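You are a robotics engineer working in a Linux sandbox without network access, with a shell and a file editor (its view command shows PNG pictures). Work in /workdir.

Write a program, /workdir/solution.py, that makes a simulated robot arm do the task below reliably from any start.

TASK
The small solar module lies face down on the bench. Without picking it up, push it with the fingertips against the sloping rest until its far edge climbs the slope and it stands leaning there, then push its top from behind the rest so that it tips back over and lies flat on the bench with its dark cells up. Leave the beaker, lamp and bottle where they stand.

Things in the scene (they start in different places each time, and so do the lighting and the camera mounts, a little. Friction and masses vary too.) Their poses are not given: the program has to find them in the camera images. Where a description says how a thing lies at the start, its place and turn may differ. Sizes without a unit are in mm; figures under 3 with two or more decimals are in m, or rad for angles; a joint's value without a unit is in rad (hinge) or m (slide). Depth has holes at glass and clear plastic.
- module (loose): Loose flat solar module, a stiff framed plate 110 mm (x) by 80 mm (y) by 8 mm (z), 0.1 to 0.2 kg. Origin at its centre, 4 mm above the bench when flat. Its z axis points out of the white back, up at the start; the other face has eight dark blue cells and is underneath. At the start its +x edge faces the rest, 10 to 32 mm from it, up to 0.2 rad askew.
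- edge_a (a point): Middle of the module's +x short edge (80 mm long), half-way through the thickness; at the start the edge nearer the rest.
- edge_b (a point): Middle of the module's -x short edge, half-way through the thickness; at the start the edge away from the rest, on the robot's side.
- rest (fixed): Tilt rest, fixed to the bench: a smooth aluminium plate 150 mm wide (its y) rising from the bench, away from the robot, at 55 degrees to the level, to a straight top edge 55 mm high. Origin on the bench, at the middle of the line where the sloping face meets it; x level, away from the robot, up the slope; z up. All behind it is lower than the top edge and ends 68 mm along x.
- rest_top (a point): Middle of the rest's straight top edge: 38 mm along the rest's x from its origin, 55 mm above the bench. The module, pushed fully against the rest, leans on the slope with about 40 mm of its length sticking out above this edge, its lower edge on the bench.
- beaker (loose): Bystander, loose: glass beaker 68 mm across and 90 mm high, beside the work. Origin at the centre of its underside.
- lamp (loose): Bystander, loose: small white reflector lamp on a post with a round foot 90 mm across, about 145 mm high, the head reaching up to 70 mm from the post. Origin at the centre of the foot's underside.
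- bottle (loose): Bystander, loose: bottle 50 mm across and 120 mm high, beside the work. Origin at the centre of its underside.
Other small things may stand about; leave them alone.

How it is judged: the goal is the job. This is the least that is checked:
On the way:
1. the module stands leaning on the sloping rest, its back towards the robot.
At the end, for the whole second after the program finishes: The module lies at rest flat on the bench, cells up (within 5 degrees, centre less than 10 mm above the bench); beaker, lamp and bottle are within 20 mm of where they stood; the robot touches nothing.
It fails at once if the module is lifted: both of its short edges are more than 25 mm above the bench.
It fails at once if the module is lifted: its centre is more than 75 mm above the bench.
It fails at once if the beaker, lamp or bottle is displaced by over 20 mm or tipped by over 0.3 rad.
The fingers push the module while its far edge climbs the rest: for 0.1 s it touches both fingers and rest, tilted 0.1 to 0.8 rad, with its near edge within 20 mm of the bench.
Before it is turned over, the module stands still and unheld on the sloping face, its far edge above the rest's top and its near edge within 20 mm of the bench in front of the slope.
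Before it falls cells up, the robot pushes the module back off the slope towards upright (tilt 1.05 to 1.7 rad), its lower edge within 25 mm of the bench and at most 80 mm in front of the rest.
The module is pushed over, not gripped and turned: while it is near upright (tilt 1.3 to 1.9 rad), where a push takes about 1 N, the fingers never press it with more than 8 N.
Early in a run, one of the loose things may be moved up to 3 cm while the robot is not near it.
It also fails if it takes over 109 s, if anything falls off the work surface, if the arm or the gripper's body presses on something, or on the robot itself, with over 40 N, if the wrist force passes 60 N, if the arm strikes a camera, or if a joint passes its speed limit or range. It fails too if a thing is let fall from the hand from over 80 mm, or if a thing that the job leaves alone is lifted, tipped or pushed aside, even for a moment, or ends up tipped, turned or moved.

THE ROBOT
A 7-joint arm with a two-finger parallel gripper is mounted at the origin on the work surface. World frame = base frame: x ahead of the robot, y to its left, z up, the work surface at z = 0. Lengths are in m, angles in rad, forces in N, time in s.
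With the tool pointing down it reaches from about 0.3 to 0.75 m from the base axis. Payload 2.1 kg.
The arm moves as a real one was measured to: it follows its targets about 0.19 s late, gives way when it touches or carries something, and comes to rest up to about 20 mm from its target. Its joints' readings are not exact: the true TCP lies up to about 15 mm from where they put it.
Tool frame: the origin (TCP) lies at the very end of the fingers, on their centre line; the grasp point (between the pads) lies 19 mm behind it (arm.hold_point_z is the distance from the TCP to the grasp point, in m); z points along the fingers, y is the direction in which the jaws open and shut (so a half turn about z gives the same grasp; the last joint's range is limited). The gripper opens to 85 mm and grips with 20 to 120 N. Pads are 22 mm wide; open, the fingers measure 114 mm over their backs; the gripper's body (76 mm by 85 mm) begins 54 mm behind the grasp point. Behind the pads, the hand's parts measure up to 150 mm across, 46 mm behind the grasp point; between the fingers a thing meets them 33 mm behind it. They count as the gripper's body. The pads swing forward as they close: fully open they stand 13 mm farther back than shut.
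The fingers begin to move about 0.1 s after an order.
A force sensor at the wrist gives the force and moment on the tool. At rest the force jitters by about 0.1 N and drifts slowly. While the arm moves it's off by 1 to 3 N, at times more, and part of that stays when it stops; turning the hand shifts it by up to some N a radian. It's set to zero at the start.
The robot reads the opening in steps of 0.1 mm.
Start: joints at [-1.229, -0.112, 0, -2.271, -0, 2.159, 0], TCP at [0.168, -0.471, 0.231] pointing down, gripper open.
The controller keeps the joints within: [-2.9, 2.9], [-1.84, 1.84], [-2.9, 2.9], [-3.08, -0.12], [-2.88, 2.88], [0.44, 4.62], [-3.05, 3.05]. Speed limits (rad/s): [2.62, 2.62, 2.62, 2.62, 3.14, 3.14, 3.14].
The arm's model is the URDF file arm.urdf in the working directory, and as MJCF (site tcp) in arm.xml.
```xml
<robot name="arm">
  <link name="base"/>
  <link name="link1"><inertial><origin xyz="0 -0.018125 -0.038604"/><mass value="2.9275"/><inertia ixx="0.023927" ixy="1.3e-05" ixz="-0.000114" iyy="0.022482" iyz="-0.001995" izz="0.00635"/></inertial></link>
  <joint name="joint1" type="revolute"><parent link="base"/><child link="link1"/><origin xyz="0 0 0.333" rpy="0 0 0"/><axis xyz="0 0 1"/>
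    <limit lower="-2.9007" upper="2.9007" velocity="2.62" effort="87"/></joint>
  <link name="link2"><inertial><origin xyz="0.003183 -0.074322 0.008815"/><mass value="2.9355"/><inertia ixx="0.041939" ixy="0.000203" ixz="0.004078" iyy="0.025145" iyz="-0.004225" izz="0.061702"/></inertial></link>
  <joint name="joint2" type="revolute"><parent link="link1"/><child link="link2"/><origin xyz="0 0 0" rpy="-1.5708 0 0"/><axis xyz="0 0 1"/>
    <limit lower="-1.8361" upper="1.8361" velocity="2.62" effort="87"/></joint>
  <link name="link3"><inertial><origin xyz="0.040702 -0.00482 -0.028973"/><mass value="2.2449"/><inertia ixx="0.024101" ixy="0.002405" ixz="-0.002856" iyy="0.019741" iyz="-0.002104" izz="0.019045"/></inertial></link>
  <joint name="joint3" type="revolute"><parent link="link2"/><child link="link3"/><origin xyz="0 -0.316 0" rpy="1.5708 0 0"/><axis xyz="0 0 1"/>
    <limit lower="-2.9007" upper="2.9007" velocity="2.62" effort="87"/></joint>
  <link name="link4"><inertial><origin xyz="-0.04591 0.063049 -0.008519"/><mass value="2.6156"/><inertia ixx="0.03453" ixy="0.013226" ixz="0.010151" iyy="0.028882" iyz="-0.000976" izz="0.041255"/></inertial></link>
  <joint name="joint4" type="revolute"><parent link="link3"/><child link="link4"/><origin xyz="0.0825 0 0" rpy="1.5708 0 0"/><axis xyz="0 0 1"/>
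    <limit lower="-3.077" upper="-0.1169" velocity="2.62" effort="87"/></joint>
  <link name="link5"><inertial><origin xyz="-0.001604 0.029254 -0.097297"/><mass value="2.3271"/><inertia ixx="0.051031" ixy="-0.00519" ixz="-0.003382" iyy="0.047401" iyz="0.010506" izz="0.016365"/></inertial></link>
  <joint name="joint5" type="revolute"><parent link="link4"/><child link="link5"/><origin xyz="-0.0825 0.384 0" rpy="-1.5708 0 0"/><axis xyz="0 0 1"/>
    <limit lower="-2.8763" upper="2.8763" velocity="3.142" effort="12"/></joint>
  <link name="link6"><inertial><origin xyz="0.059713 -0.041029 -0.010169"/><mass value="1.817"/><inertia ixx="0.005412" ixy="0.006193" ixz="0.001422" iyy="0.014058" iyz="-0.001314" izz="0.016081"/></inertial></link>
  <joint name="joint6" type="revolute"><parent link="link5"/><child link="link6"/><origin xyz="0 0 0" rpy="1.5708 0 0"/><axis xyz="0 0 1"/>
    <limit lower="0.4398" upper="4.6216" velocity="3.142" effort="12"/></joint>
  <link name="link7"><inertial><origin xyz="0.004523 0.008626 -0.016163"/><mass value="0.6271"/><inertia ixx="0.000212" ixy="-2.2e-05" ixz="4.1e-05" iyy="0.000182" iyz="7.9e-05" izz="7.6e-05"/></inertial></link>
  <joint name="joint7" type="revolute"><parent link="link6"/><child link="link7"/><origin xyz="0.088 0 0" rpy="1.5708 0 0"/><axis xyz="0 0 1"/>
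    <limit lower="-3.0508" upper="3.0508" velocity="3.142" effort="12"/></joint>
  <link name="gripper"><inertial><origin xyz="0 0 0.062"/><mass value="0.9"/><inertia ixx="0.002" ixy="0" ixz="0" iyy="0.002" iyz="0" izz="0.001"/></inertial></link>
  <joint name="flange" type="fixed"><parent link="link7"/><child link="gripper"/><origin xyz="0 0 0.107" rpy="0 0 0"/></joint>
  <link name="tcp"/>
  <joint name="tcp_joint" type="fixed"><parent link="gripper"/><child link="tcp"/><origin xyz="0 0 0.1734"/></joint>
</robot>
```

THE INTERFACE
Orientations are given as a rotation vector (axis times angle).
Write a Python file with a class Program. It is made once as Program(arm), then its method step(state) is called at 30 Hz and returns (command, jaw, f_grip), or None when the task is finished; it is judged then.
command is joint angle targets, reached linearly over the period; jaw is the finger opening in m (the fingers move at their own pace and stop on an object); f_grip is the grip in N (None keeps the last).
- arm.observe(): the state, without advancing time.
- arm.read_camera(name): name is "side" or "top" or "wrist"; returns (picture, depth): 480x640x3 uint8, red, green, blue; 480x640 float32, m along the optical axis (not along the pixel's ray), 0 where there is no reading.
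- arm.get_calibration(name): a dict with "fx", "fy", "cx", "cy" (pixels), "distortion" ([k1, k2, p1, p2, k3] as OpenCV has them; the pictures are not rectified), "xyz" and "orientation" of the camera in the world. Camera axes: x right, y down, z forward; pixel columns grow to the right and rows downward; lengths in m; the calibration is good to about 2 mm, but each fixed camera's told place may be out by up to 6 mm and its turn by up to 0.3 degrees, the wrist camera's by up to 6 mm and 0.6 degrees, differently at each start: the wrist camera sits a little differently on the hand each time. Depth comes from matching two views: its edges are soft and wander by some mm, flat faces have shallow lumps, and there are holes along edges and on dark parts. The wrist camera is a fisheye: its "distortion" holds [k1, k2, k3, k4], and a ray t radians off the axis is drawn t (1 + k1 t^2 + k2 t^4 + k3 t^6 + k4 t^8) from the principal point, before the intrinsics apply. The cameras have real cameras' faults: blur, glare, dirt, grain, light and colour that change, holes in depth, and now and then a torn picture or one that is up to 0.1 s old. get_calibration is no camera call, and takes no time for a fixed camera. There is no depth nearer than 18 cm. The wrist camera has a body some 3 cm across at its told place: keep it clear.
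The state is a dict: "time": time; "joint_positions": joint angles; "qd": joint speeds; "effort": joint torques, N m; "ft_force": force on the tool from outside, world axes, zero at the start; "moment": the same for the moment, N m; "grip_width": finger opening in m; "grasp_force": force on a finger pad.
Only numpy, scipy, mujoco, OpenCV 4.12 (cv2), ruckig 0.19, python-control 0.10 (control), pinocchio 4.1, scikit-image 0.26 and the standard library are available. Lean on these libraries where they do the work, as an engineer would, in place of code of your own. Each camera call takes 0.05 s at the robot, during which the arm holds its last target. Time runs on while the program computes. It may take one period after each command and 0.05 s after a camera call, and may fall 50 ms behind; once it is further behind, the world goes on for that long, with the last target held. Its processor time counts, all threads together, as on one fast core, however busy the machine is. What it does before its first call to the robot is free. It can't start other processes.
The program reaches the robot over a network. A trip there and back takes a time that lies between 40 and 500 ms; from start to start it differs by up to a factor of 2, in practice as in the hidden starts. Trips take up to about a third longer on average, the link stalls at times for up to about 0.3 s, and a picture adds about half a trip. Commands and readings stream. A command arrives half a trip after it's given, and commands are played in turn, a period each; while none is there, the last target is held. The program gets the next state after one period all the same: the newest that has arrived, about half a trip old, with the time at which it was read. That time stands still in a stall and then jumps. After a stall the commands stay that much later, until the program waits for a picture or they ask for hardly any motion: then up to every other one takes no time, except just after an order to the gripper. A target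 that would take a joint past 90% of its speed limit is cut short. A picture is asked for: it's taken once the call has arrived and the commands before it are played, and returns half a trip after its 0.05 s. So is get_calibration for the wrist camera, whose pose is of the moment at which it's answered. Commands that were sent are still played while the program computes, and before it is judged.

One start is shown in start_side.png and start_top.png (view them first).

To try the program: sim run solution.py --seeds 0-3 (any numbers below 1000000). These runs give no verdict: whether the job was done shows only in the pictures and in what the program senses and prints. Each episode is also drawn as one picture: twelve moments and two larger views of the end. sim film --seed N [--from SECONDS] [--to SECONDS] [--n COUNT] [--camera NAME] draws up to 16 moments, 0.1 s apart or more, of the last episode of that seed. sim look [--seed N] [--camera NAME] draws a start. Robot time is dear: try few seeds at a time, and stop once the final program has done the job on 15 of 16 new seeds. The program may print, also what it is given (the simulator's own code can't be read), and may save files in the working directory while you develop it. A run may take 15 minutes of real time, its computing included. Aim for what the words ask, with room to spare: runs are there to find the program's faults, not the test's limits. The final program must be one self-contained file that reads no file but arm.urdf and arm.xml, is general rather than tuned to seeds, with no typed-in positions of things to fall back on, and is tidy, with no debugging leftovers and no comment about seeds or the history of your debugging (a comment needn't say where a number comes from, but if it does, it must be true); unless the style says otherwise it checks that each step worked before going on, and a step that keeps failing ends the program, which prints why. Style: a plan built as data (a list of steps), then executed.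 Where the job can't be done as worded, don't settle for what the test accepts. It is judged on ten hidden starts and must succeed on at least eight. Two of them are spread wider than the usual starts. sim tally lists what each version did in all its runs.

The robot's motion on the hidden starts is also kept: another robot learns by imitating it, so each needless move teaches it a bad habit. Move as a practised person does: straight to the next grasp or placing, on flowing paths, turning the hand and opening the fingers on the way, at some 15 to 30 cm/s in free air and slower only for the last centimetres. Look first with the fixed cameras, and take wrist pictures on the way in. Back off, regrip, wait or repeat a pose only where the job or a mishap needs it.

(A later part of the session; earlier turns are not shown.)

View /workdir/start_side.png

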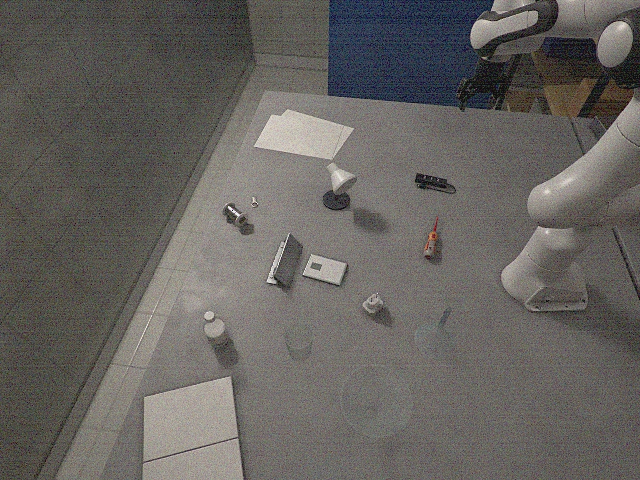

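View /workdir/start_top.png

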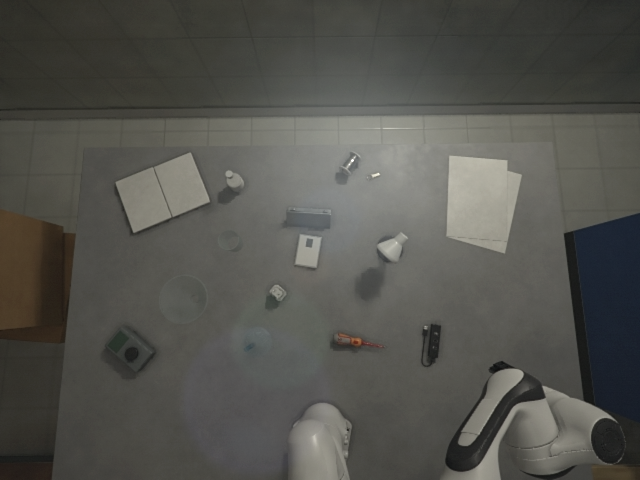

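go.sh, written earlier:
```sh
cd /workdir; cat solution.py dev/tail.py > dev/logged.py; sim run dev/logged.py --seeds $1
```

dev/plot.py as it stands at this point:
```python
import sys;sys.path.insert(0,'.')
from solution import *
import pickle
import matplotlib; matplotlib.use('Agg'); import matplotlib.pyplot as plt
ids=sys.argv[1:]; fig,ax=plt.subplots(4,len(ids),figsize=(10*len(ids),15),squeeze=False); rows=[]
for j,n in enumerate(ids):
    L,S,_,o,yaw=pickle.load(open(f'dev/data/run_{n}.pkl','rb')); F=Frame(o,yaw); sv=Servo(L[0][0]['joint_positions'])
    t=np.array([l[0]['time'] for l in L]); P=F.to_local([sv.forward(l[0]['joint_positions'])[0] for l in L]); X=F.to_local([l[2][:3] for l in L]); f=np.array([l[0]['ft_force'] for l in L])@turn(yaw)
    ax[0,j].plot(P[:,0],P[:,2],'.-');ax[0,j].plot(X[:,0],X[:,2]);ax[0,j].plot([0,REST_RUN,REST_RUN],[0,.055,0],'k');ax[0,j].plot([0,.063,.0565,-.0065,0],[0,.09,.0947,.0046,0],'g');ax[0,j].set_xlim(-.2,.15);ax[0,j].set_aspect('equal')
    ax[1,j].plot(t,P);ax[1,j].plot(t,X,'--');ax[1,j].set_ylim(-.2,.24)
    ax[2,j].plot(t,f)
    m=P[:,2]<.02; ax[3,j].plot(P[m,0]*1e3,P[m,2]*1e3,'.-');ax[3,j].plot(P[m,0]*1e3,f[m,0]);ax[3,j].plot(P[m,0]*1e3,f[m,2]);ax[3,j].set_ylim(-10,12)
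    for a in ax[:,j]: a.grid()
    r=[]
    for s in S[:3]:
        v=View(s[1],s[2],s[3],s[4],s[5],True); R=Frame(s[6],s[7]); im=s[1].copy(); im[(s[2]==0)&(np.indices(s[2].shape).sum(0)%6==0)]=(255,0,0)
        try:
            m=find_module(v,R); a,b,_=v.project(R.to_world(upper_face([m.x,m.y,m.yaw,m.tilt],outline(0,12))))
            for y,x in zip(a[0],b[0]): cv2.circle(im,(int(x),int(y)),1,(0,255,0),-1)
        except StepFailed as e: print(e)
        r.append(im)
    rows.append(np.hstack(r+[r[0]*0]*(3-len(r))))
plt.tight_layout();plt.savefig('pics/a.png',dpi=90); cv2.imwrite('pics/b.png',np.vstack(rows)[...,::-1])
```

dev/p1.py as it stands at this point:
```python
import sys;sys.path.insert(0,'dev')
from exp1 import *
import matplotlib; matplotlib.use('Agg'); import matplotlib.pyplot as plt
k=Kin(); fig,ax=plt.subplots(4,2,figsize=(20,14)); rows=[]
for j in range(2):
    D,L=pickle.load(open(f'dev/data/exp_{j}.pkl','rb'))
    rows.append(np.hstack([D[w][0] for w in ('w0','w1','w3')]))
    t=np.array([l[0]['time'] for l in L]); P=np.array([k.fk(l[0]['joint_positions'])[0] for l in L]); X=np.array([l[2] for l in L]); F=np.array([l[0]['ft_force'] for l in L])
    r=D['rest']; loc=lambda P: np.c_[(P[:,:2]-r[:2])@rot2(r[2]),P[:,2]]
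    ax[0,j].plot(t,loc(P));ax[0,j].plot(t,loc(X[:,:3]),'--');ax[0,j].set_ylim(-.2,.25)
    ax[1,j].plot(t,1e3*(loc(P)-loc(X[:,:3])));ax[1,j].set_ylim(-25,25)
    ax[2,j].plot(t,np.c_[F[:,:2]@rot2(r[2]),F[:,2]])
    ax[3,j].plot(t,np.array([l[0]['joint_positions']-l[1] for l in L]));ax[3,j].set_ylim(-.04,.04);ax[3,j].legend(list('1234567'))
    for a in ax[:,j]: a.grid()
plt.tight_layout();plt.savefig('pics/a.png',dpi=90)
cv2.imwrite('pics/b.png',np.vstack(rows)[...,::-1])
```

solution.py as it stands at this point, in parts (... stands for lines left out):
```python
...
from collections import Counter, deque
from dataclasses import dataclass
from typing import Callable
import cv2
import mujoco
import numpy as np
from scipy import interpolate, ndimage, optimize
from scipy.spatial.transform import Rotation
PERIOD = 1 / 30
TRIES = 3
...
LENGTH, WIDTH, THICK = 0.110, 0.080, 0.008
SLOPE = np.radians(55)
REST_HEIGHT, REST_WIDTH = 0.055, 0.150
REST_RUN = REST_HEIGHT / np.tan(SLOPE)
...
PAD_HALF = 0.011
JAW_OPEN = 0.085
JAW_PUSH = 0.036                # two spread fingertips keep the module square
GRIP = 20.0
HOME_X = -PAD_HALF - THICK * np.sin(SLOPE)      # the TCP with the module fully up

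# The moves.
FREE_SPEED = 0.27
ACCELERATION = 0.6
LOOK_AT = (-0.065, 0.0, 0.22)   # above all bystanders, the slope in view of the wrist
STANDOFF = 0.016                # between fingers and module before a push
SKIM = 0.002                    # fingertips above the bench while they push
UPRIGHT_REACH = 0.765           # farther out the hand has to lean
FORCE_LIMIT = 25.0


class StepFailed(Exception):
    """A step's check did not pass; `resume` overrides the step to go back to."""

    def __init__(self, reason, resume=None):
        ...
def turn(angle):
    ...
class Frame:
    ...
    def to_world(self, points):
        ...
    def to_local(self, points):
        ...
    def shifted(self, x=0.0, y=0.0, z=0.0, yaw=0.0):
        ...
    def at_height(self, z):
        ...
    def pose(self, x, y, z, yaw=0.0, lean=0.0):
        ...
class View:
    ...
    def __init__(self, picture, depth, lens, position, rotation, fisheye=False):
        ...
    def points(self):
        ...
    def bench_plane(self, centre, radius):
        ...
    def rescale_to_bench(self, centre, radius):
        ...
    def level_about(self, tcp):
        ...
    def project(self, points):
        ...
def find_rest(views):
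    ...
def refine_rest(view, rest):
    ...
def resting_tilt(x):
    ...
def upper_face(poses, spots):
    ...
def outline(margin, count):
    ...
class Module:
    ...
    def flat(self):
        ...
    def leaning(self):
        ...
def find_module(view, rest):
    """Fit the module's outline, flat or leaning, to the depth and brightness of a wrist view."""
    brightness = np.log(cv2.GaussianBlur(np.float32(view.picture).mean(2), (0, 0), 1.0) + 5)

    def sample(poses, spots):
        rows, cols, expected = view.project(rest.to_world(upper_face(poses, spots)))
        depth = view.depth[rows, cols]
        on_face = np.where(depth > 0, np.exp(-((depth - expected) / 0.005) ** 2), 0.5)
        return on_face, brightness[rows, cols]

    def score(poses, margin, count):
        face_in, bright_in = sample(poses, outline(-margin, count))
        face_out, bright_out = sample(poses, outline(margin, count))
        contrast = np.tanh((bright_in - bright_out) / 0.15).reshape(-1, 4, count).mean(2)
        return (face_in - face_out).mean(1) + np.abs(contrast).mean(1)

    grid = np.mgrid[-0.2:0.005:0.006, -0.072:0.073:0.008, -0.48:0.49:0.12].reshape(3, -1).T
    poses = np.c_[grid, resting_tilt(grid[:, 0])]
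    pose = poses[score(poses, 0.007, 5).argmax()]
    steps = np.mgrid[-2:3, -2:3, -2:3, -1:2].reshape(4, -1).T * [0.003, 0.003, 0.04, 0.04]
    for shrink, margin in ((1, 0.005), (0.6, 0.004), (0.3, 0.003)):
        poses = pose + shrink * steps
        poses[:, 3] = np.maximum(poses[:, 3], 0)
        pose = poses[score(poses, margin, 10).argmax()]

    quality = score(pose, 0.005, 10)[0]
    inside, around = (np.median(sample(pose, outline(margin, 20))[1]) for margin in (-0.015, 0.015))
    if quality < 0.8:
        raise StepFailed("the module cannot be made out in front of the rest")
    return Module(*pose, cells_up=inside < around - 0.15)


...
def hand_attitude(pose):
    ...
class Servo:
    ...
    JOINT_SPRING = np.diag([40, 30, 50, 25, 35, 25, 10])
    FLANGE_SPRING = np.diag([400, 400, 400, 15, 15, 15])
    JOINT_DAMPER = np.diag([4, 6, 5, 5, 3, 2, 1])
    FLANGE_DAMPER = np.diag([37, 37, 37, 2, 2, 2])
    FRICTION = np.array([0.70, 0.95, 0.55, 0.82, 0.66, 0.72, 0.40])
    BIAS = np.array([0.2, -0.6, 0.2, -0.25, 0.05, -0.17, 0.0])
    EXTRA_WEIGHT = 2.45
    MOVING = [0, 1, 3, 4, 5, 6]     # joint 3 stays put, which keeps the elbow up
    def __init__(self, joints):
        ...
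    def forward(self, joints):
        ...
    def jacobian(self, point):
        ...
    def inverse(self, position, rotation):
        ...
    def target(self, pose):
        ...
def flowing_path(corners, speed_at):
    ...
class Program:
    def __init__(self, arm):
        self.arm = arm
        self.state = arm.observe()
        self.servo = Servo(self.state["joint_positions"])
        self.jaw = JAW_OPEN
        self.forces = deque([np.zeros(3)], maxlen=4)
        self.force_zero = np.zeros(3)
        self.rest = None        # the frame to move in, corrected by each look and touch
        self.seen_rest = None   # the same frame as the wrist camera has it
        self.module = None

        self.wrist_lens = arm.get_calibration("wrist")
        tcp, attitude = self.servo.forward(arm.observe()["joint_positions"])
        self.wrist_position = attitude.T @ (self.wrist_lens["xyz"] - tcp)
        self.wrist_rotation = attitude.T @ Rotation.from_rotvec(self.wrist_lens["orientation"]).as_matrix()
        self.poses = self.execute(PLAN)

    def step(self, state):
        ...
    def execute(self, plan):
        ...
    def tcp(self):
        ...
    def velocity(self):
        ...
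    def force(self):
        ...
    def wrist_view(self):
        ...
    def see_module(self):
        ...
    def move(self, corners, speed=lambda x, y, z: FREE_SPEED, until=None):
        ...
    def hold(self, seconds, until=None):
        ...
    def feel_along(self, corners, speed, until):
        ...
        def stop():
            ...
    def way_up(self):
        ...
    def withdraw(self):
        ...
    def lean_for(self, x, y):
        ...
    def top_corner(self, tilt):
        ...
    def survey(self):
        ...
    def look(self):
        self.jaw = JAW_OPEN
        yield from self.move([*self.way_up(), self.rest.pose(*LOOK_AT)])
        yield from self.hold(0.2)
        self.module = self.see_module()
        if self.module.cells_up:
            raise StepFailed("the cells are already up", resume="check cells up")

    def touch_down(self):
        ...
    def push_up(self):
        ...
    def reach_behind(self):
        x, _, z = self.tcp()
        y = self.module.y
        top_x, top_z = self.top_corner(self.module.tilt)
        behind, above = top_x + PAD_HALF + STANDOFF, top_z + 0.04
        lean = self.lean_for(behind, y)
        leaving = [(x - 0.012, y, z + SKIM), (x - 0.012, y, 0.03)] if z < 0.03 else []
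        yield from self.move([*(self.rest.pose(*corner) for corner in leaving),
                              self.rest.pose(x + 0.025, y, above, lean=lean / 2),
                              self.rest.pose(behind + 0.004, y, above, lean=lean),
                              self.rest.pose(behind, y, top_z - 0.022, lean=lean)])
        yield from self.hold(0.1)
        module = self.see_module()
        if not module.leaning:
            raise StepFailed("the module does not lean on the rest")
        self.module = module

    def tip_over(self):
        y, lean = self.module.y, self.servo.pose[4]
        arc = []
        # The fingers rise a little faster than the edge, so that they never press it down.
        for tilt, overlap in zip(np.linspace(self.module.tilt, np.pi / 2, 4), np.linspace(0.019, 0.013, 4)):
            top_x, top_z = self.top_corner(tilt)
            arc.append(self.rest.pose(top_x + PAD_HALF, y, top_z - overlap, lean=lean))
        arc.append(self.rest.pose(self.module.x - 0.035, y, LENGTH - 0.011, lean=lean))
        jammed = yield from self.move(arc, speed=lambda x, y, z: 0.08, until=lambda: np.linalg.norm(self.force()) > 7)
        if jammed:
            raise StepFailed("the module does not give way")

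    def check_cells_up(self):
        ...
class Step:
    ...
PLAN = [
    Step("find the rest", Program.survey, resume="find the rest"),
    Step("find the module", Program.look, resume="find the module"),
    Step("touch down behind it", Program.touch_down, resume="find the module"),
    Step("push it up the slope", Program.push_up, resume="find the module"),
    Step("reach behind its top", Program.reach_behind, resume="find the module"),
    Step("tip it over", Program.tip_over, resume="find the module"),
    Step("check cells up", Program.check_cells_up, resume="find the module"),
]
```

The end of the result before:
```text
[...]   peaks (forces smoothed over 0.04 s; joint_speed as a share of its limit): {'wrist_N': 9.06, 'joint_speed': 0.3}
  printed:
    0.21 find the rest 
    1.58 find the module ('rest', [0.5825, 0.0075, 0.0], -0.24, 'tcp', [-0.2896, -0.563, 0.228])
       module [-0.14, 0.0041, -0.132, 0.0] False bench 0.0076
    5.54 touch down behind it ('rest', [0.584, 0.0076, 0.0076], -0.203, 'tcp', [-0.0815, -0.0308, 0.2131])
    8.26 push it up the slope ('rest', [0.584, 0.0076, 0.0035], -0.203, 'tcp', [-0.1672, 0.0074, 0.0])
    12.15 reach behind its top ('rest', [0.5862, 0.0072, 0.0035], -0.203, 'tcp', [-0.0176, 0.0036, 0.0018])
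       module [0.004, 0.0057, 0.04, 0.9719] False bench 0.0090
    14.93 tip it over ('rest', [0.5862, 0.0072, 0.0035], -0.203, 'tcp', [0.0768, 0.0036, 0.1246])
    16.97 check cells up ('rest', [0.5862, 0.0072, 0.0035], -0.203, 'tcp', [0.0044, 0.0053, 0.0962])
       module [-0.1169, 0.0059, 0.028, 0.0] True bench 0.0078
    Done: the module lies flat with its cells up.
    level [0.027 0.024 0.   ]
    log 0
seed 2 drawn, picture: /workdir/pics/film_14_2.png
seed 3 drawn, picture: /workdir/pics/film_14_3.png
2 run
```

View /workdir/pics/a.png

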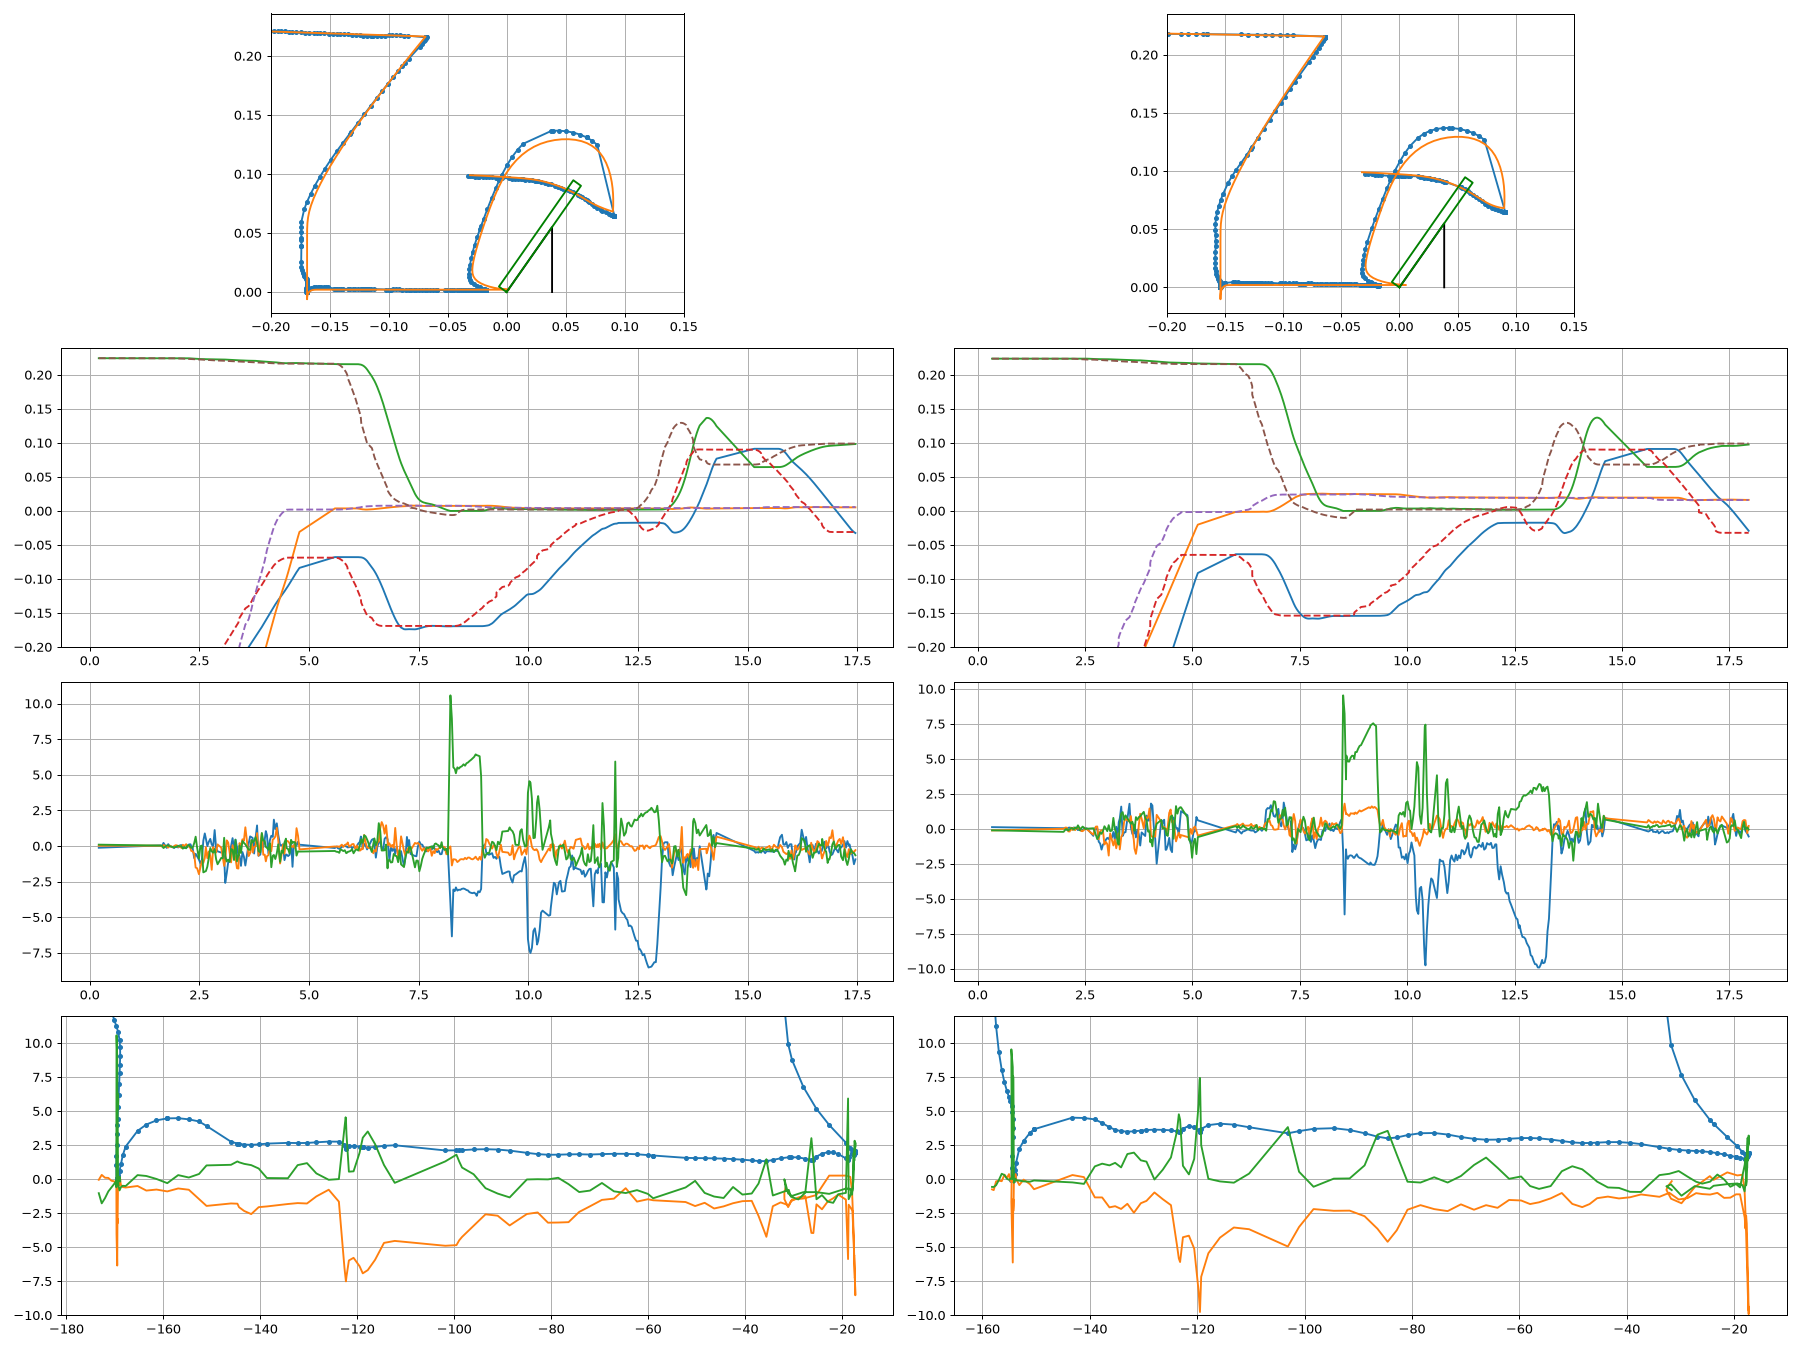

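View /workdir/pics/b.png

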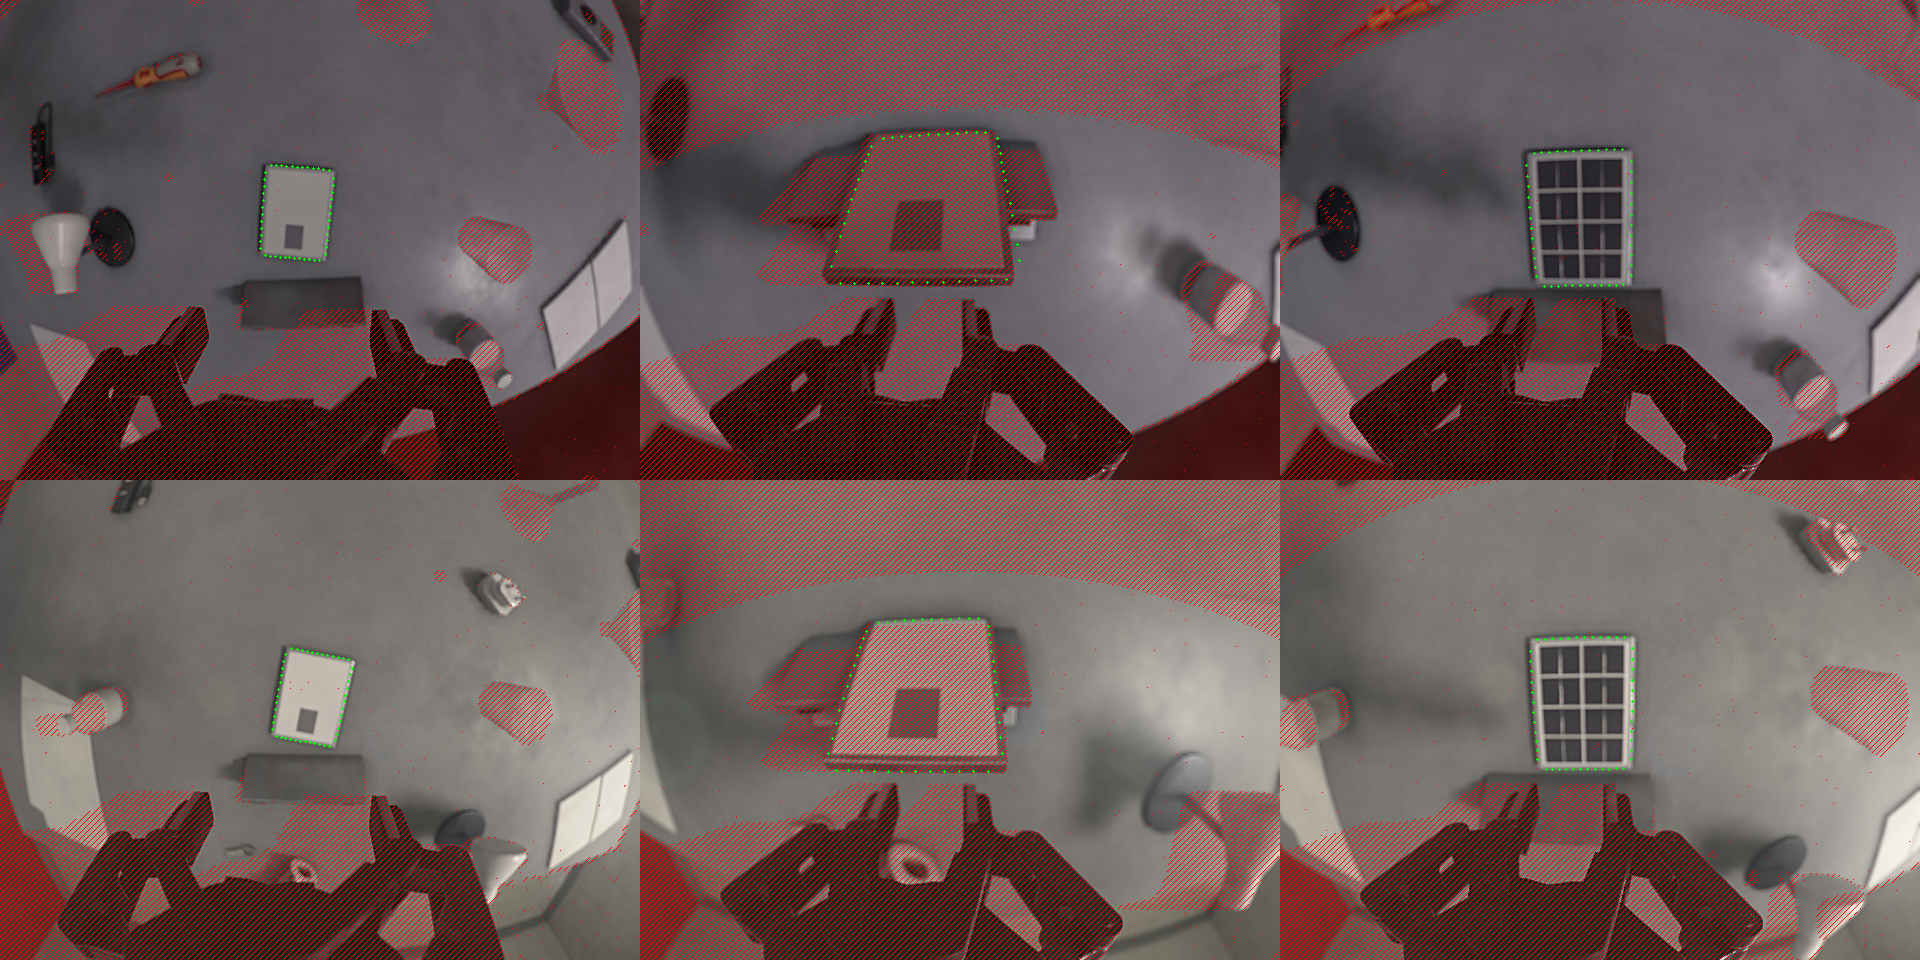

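```bash
cd /workdir; sim film --seed 2 --from 12 --to 19 --n 16 --camera wrist; sim film --seed 2 --from 9.5 --to 19 --n 16 --camera side; ls -t pics | head -3
```

```text
picture: /workdir/pics/part_0_2.png
picture: /workdir/pics/part_1_2.png
part_1_2.png
part_0_2.png
b.png
```

View /workdir/pics/part_0_2.png

View /workdir/pics/part_1_2.png

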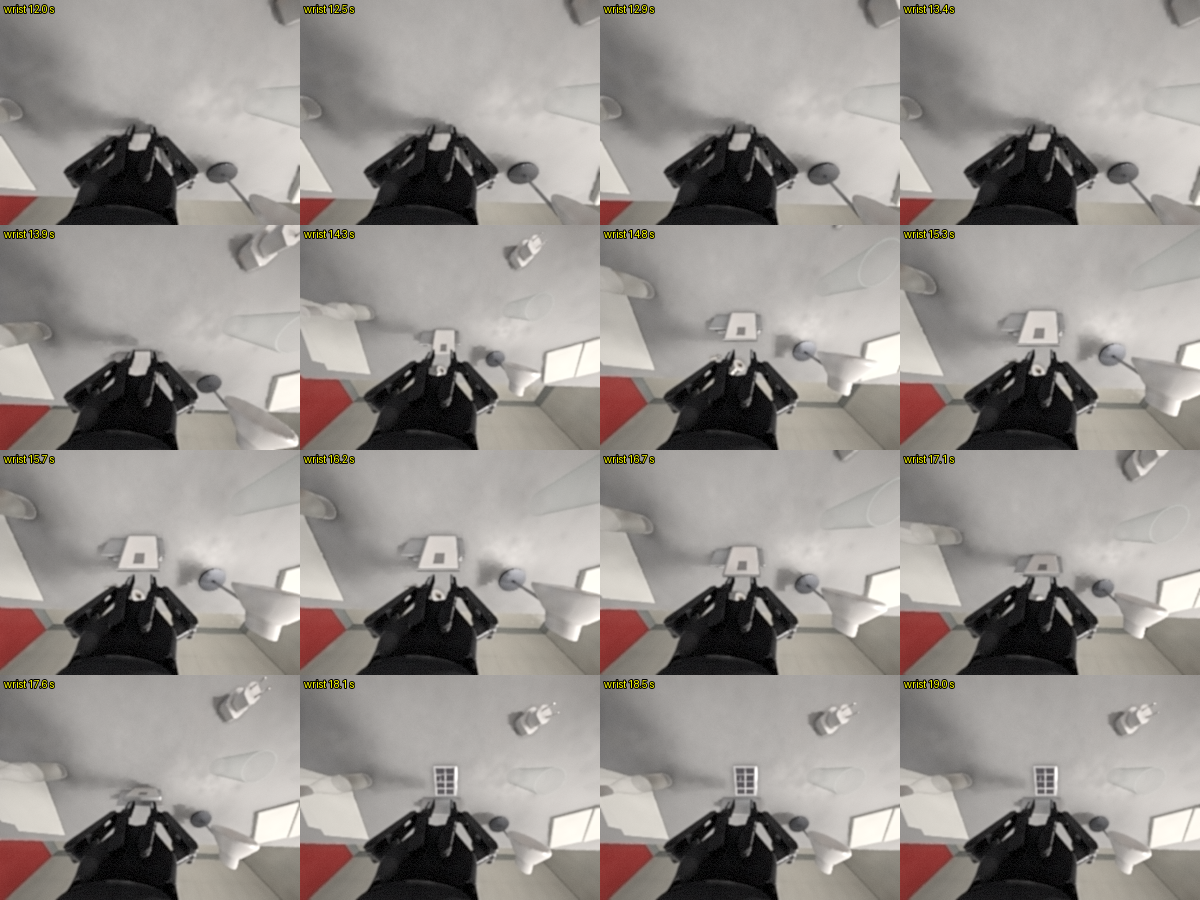

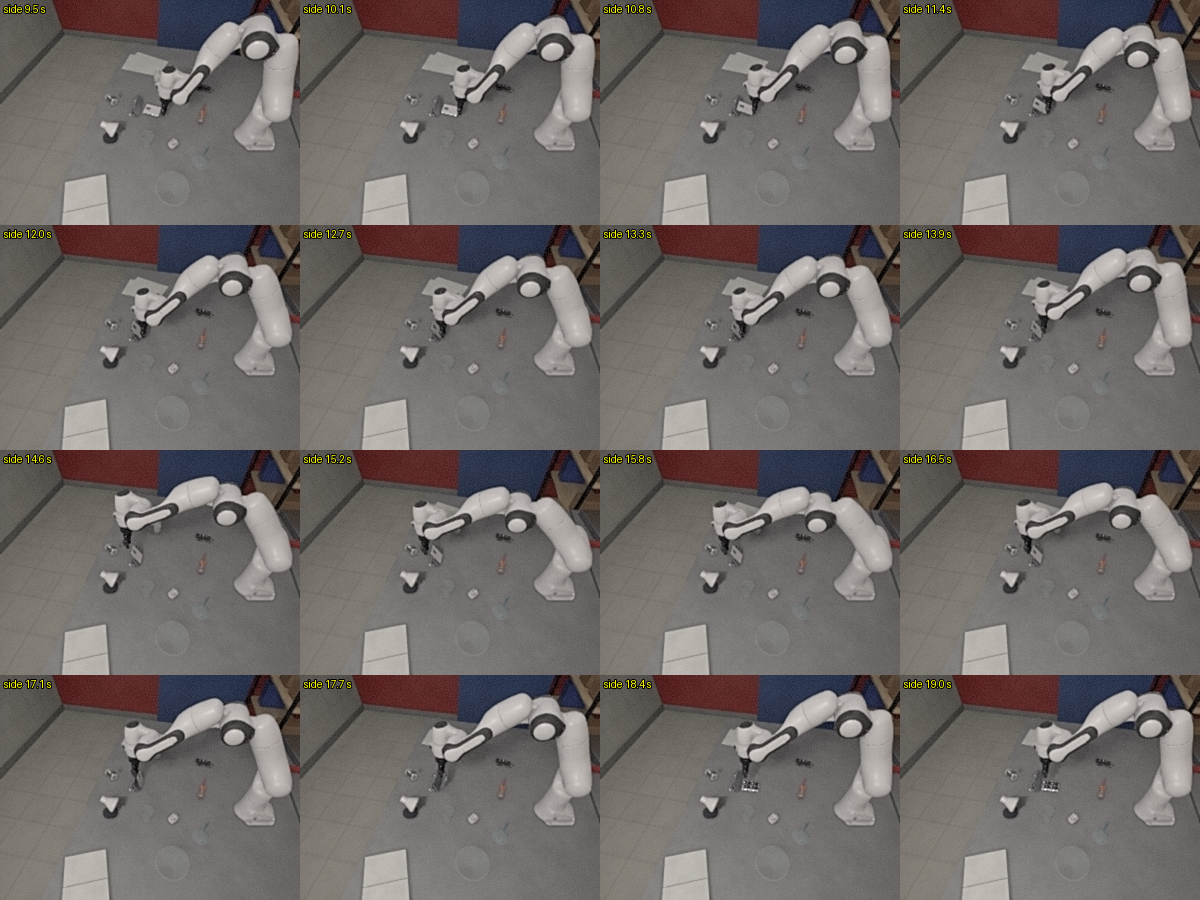

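```bash
cd /workdir; python - <<'E'
s=open('solution.py').read()
def rep(a,b):
    global s
    assert s.count(a)==1,a
    s=s.replace(a,b)
rep("LOOK_AT = (-0.065, 0.0, 0.22)  ","LOOK_AT = (-0.08, 0.0, 0.22)   ")
rep("SKIM = 0.002 ","SKIM = 0.0015")
rep("FORCE_LIMIT = 25.0","FORCE_LIMIT = 30.0")
rep("top_z - 0.022,","top_z - 0.019,")
rep("np.linspace(0.019, 0.013, 4)","np.linspace(0.017, 0.011, 4)")
rep("LENGTH - 0.011, lean","LENGTH - 0.010, lean")
rep("self.force()) > 7)","self.force()) > 10)")
rep('''        self.module = module

    def tip''','''        foot = min(module.x, 0.0)
        self.module = Module(foot, module.y, 0.0, resting_tilt(foot), cells_up=False)

    def tip''')
rep('''        self.jaw = JAW_OPEN
        yield from''','''        self.jaw, self.rest = JAW_OPEN, self.seen_rest or self.rest
        yield from''')
open('solution.py','w').write(s)
E
cat > dev/marg.py <<'E'
import sys,re;sys.path.insert(0,'.')
src=open('solution.py').read()
src=src.replace("    if quality <","    global DBG; DBG=locals()\n    if quality <")
exec(src)
import pickle
rows=[]
for n in range(int(sys.argv[1]),int(sys.argv[2])+1):
    L,S,_,o,yaw=pickle.load(open(f'dev/data/run_{n}.pkl','rb')); r=[]; out='%2d'%n
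    for s in S:
        v=View(s[1],s[2],s[3],s[4],s[5],True); R=Frame(s[6],s[7]); im=s[1].copy(); im[(s[2]==0)&(np.indices(s[2].shape).sum(0)%10==0)]=(255,0,0)
        try: m=find_module(v,R)
        except StepFailed as e: out+=' FAIL'
        D=DBG; p=D['pose']; a,b,_=v.project(R.to_world(upper_face(p,outline(0,12))))
        for y,x in zip(a[0],b[0]): cv2.circle(im,(int(x),int(y)),1,(0,255,0),-1)
        g=np.mgrid[.01:.1:.002,-.03:.03:.002].reshape(2,-1).T; I=D['sample'](p,g)[1]; ar=np.median(D['sample'](p,outline(.015,20))[1])
        out+=' | q%.2f x%.3f t%.2f p25 %.2f spread %.2f qd%.3f'%(D['quality'],p[0],p[3],np.percentile(I,25)-ar,np.percentile(I,85)-np.percentile(I,20),np.abs(s[8]['qd']).max())
        r.append(im[80:360,160:480])
    print(out); rows.append(np.hstack((r+[r[0]*0]*3)[:3]))
if len(rows)%2: rows.append(rows[0]*0)
cv2.imwrite('pics/b.png',np.vstack([np.hstack(rows[i:i+2]) for i in range(0,len(rows),2)])[...,::-1])
E
bash dev/go.sh 4-9; python dev/marg.py 0 7
```

View /workdir/pics/b.png

```text
seed 4: ran (20.54 s)
  peaks (forces smoothed over 0.04 s; joint_speed as a share of its limit): {'wrist_N': 13.2, 'joint_speed': 0.34}
  printed:
    0.29 find the rest 
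    1.77 find the module ('rest', [0.6225, 0.1075, 0.0], -0.18, 'tcp', [-0.3443, -0.6502, 0.228])
       module [-0.1289, 0.0068, -0.144, 0.0] False bench -0.0010
    6.24 touch down behind it ('rest', [0.6279, 0.1065, -0.001], -0.174, 'tcp', [-0.1104, -0.0578, 0.2219])
    8.70 push it up the slope ('rest', [0.6279, 0.1065, 0.0041], -0.174, 'tcp', [-0.1556, 0.01, 0.0])
    12.69 reach behind its top ('rest', [0.6298, 0.1062, 0.0041], -0.174, 'tcp', [-0.0176, 0.0061, 0.0016])
       module [0.001, 0.0068, 0.04, 0.9639] False bench 0.0013
    15.81 tip it over ('rest', [0.6298, 0.1062, 0.0041], -0.174, 'tcp', [0.0739, 0.0055, 0.1273])
    17.69 check cells up ('rest', [0.6298, 0.1062, 0.0041], -0.174, 'tcp', [0.0061, 0.0064, 0.0975])
       module [-0.1172, 0.0109, 0.0, 0.0] True bench -0.0001
    Done: the module lies flat with its cells up.
    level [0.021 0.029 0.   ]
    log 2
seed 5: ran (21.92 s, 0.1 s of it while the program computed)
  peaks (forces smoothed over 0.04 s; joint_speed as a share of its limit): {'wrist_N': 13.54, 'joint_speed': 0.31}
  printed:
    0.33 find the rest 
    2.12 find the module ('rest', [0.5625, 0.1475, 0.0], 0.36, 'tcp', [-0.5875, -0.4393, 0.228])
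       module [-0.14, 0.0091, -0.176, 0.0] False bench 0.0016
    6.62 touch down behind it ('rest', [0.564, 0.1425, 0.0016], 0.355, 'tcp', [-0.1141, -0.0242, 0.2193])
    9.25 push it up the slope ('rest', [0.564, 0.1425, 0.0032], 0.355, 'tcp', [-0.1666, 0.0137, 0.0])
    13.73 reach behind its top ('rest', [0.571, 0.1451, 0.0032], 0.355, 'tcp', [-0.0176, 0.0084, 0.0018])
       module [0.0034, 0.0071, 0.036, 0.9079] False bench 0.0033
    16.94 tip it over ('rest', [0.571, 0.1451, 0.0032], 0.355, 'tcp', [0.0639, 0.0088, 0.1328])
    18.88 check cells up ('rest', [0.571, 0.1451, 0.0032], 0.355, 'tcp', [0.0099, 0.007, 0.0973])
       module [-0.1169, 0.0128, -0.012, 0.0] True bench 0.0020
    Done: the module lies flat with its cells up.
    level [0.016 0.025 0.   ]
    log 5
seed 6: ran (20.67 s, 0.15 s of it while the program computed)
  peaks (forces smoothed over 0.04 s; joint_speed as a share of its limit): {'wrist_N': 9.46, 'joint_speed': 0.33}
  printed:
    0.26 find the rest 
    2.02 find the module ('rest', [0.6025, 0.0275, 0.0], 0.06, 'tcp', [-0.4642, -0.4711, 0.228])
       module [-0.1211, 0.0089, -0.064, 0.012] False bench 0.0068
    6.17 touch down behind it ('rest', [0.6069, 0.0275, 0.0068], 0.075, 'tcp', [-0.1108, -0.0289, 0.2137])
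    8.79 push it up the slope ('rest', [0.6069, 0.0275, 0.0037], 0.075, 'tcp', [-0.1489, 0.0107, 0.0])
    12.47 reach behind its top ('rest', [0.6087, 0.0276, 0.0037], 0.075, 'tcp', [-0.0176, 0.0082, 0.0018])
       module [0.004, 0.0089, 0.0, 0.9719] False bench 0.0095
    15.72 tip it over ('rest', [0.6087, 0.0276, 0.0037], 0.075, 'tcp', [0.0508, 0.0087, 0.1362])
    17.63 check cells up ('rest', [0.6087, 0.0276, 0.0037], 0.075, 'tcp', [0.0133, 0.0098, 0.0974])
       module [-0.1172, 0.0119, 0.016, 0.0] True bench 0.0080
    Done: the module lies flat with its cells up.
    level [0.025 0.026 0.   ]
    log 4
seed 7: ran (21.95 s, 0.05 s of it while the program computed)
  peaks (forces smoothed over 0.04 s; joint_speed as a share of its limit): {'wrist_N': 10.72, 'joint_speed': 0.3}
  printed:
    0.28 find the rest 
    2.19 find the module ('rest', [0.6175, 0.0825, 0.0], -0.42, 'tcp', [-0.1855, -0.6885, 0.228])
       module [-0.1352, 0.0062, 0.132, 0.0] False bench 0.0067
    6.68 touch down behind it ('rest', [0.6205, 0.075, 0.0067], -0.348, 'tcp', [-0.101, -0.0533, 0.2146])
    9.48 push it up the slope ('rest', [0.6205, 0.075, 0.004], -0.348, 'tcp', [-0.1625, 0.002, 0.0])
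    13.64 reach behind its top ('rest', [0.6214, 0.0746, 0.004], -0.348, 'tcp', [-0.0176, 0.0051, 0.0015])
       module [0.0031, 0.0171, -0.04, 0.9239] False bench 0.0082
    16.98 tip it over ('rest', [0.6214, 0.0746, 0.004], -0.348, 'tcp', [0.0389, 0.0047, 0.1366])
    18.88 check cells up ('rest', [0.6214, 0.0746, 0.004], -0.348, 'tcp', [0.0138, 0.017, 0.0969])
       module [-0.119, 0.0148, 0.016, 0.0] True bench 0.0071
    Done: the module lies flat with its cells up.
    level [0.02  0.033 0.   ]
    log 3
seed 8: ran (20.61 s, 0.05 s of it while the program computed)
  peaks (forces smoothed over 0.04 s; joint_speed as a share of its limit): {'wrist_N': 12.46, 'joint_speed': 0.28}
  printed:
    0.47 find the rest 
    2.20 find the module ('rest', [0.5525, -0.0475, 0.0], -0.3, 'tcp', [-0.2429, -0.518, 0.228])
       module [-0.1229, -0.0003, -0.048, 0.012] False bench 0.0048
    6.04 touch down behind it ('rest', [0.5568, -0.0451, 0.0048], -0.291, 'tcp', [-0.1029, -0.0586, 0.2157])
    8.72 push it up the slope ('rest', [0.5568, -0.0451, 0.0031], -0.291, 'tcp', [-0.1504, 0.001, 0.0])
    12.48 reach behind its top ('rest', [0.557, -0.0452, 0.0031], -0.291, 'tcp', [-0.0176, -0.0004, 0.0019])
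       module [0.004, 0.0, 0.012, 0.9519] False bench 0.0067
    15.71 tip it over ('rest', [0.557, -0.0452, 0.0031], -0.291, 'tcp', [0.0347, -0.0007, 0.136])
    17.60 check cells up ('rest', [0.557, -0.0452, 0.0031], -0.291, 'tcp', [0.0098, -0.0003, 0.0974])
       module [-0.1181, 0.002, 0.012, 0.0] True bench 0.0055
    Done: the module lies flat with its cells up.
    level [0.019 0.023 0.   ]
    log 6
seed 9: ran (21.42 s, 0.1 s of it while the program computed)
  peaks (forces smoothed over 0.04 s; joint_speed as a share of its limit): {'wrist_N': 8.89, 'joint_speed': 0.36}
  printed:
    0.29 find the rest 
    2.12 find the module ('rest', [0.6725, -0.0175, 0.0], 0.54, 'tcp', [-0.6662, -0.1289, 0.228])
       module [-0.1259, 0.0062, 0.184, 0.0] False bench 0.0063
    6.49 touch down behind it ('rest', [0.6723, -0.0237, 0.0063], 0.536, 'tcp', [-0.1229, -0.0039, 0.2145])
    9.29 push it up the slope ('rest', [0.6723, -0.0237, 0.0044], 0.536, 'tcp', [-0.1539, 0.0015, 0.0])
    13.40 reach behind its top ('rest', [0.6758, -0.0216, 0.0044], 0.536, 'tcp', [-0.0176, 0.0064, 0.0015])
       module [0.0061, 0.0062, 0.024, 0.9639] False bench 0.0081
    16.50 tip it over ('rest', [0.6758, -0.0216, 0.0044], 0.536, 'tcp', [0.0658, 0.0078, 0.1317])
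    18.47 check cells up ('rest', [0.6758, -0.0216, 0.0044], 0.536, 'tcp', [0.0077, 0.0058, 0.0973])
       module [-0.116, 0.0089, 0.012, 0.0] True bench 0.0069
    Done: the module lies flat with its cells up.
    level [0.029 0.013 0.   ]
    log 7
seed 4 drawn, picture: /workdir/pics/film_20_4.png
seed 5 drawn, picture: /workdir/pics/film_20_5.png
seed 6 drawn, picture: /workdir/pics/film_20_6.png
seed 7 drawn, picture: /workdir/pics/film_20_7.png
seed 8 drawn, picture: /workdir/pics/film_20_8.png
seed 9 drawn, picture: /workdir/pics/film_20_9.png
6 run
 0 | q1.87 x-0.140 t0.00 p25 0.38 spread 0.02 qd0.001 | q0.93 x0.004 t0.97 p25 0.07 spread 0.10 qd0.002 | q1.88 x-0.117 t0.00 p25 -0.79 spread 0.70 qd0.001
 1 | q1.89 x-0.129 t0.00 p25 0.49 spread 0.01 qd0.000 | q0.91 x0.003 t0.92 p25 0.40 spread 0.05 qd0.001 | q1.89 x-0.117 t0.00 p25 -0.60 spread 0.62 qd0.001
 2 | q1.89 x-0.129 t0.00 p25 0.40 spread 0.05 qd0.001 | q0.93 x0.001 t0.96 p25 0.24 spread 0.21 qd0.001 | q1.88 x-0.117 t0.00 p25 -0.74 spread 0.60 qd0.001
 3 | q1.89 x-0.135 t0.00 p25 0.41 spread 0.05 qd0.001 | q0.83 x0.003 t0.92 p25 -0.12 spread 0.21 qd0.001 | q1.89 x-0.119 t0.00 p25 -0.68 spread 0.60 qd0.001
 4 | q1.87 x-0.121 t0.01 p25 0.36 spread 0.11 qd0.001 | q1.09 x0.004 t0.97 p25 0.34 spread 0.25 qd0.001 | q1.86 x-0.117 t0.00 p25 -0.65 spread 0.54 qd0.001
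 5 | q1.91 x-0.140 t0.00 p25 0.47 spread 0.03 qd0.001 | q1.04 x0.003 t0.91 p25 0.46 spread 0.04 qd0.001 | q1.87 x-0.117 t0.00 p25 -0.75 spread 0.71 qd0.001
 6 | q1.90 x-0.123 t0.01 p25 0.39 spread 0.03 qd0.001 | q1.18 x0.004 t0.95 p25 0.46 spread 0.02 qd0.001 | q1.89 x-0.118 t0.00 p25 -0.66 spread 0.58 qd0.001
 7 | q1.88 x-0.126 t0.00 p25 0.39 spread 0.02 qd0.001 | q1.06 x0.006 t0.96 p25 0.39 spread 0.03 qd0.001 | q1.82 x-0.116 t0.00 p25 -0.62 spread 0.58 qd0.001
```

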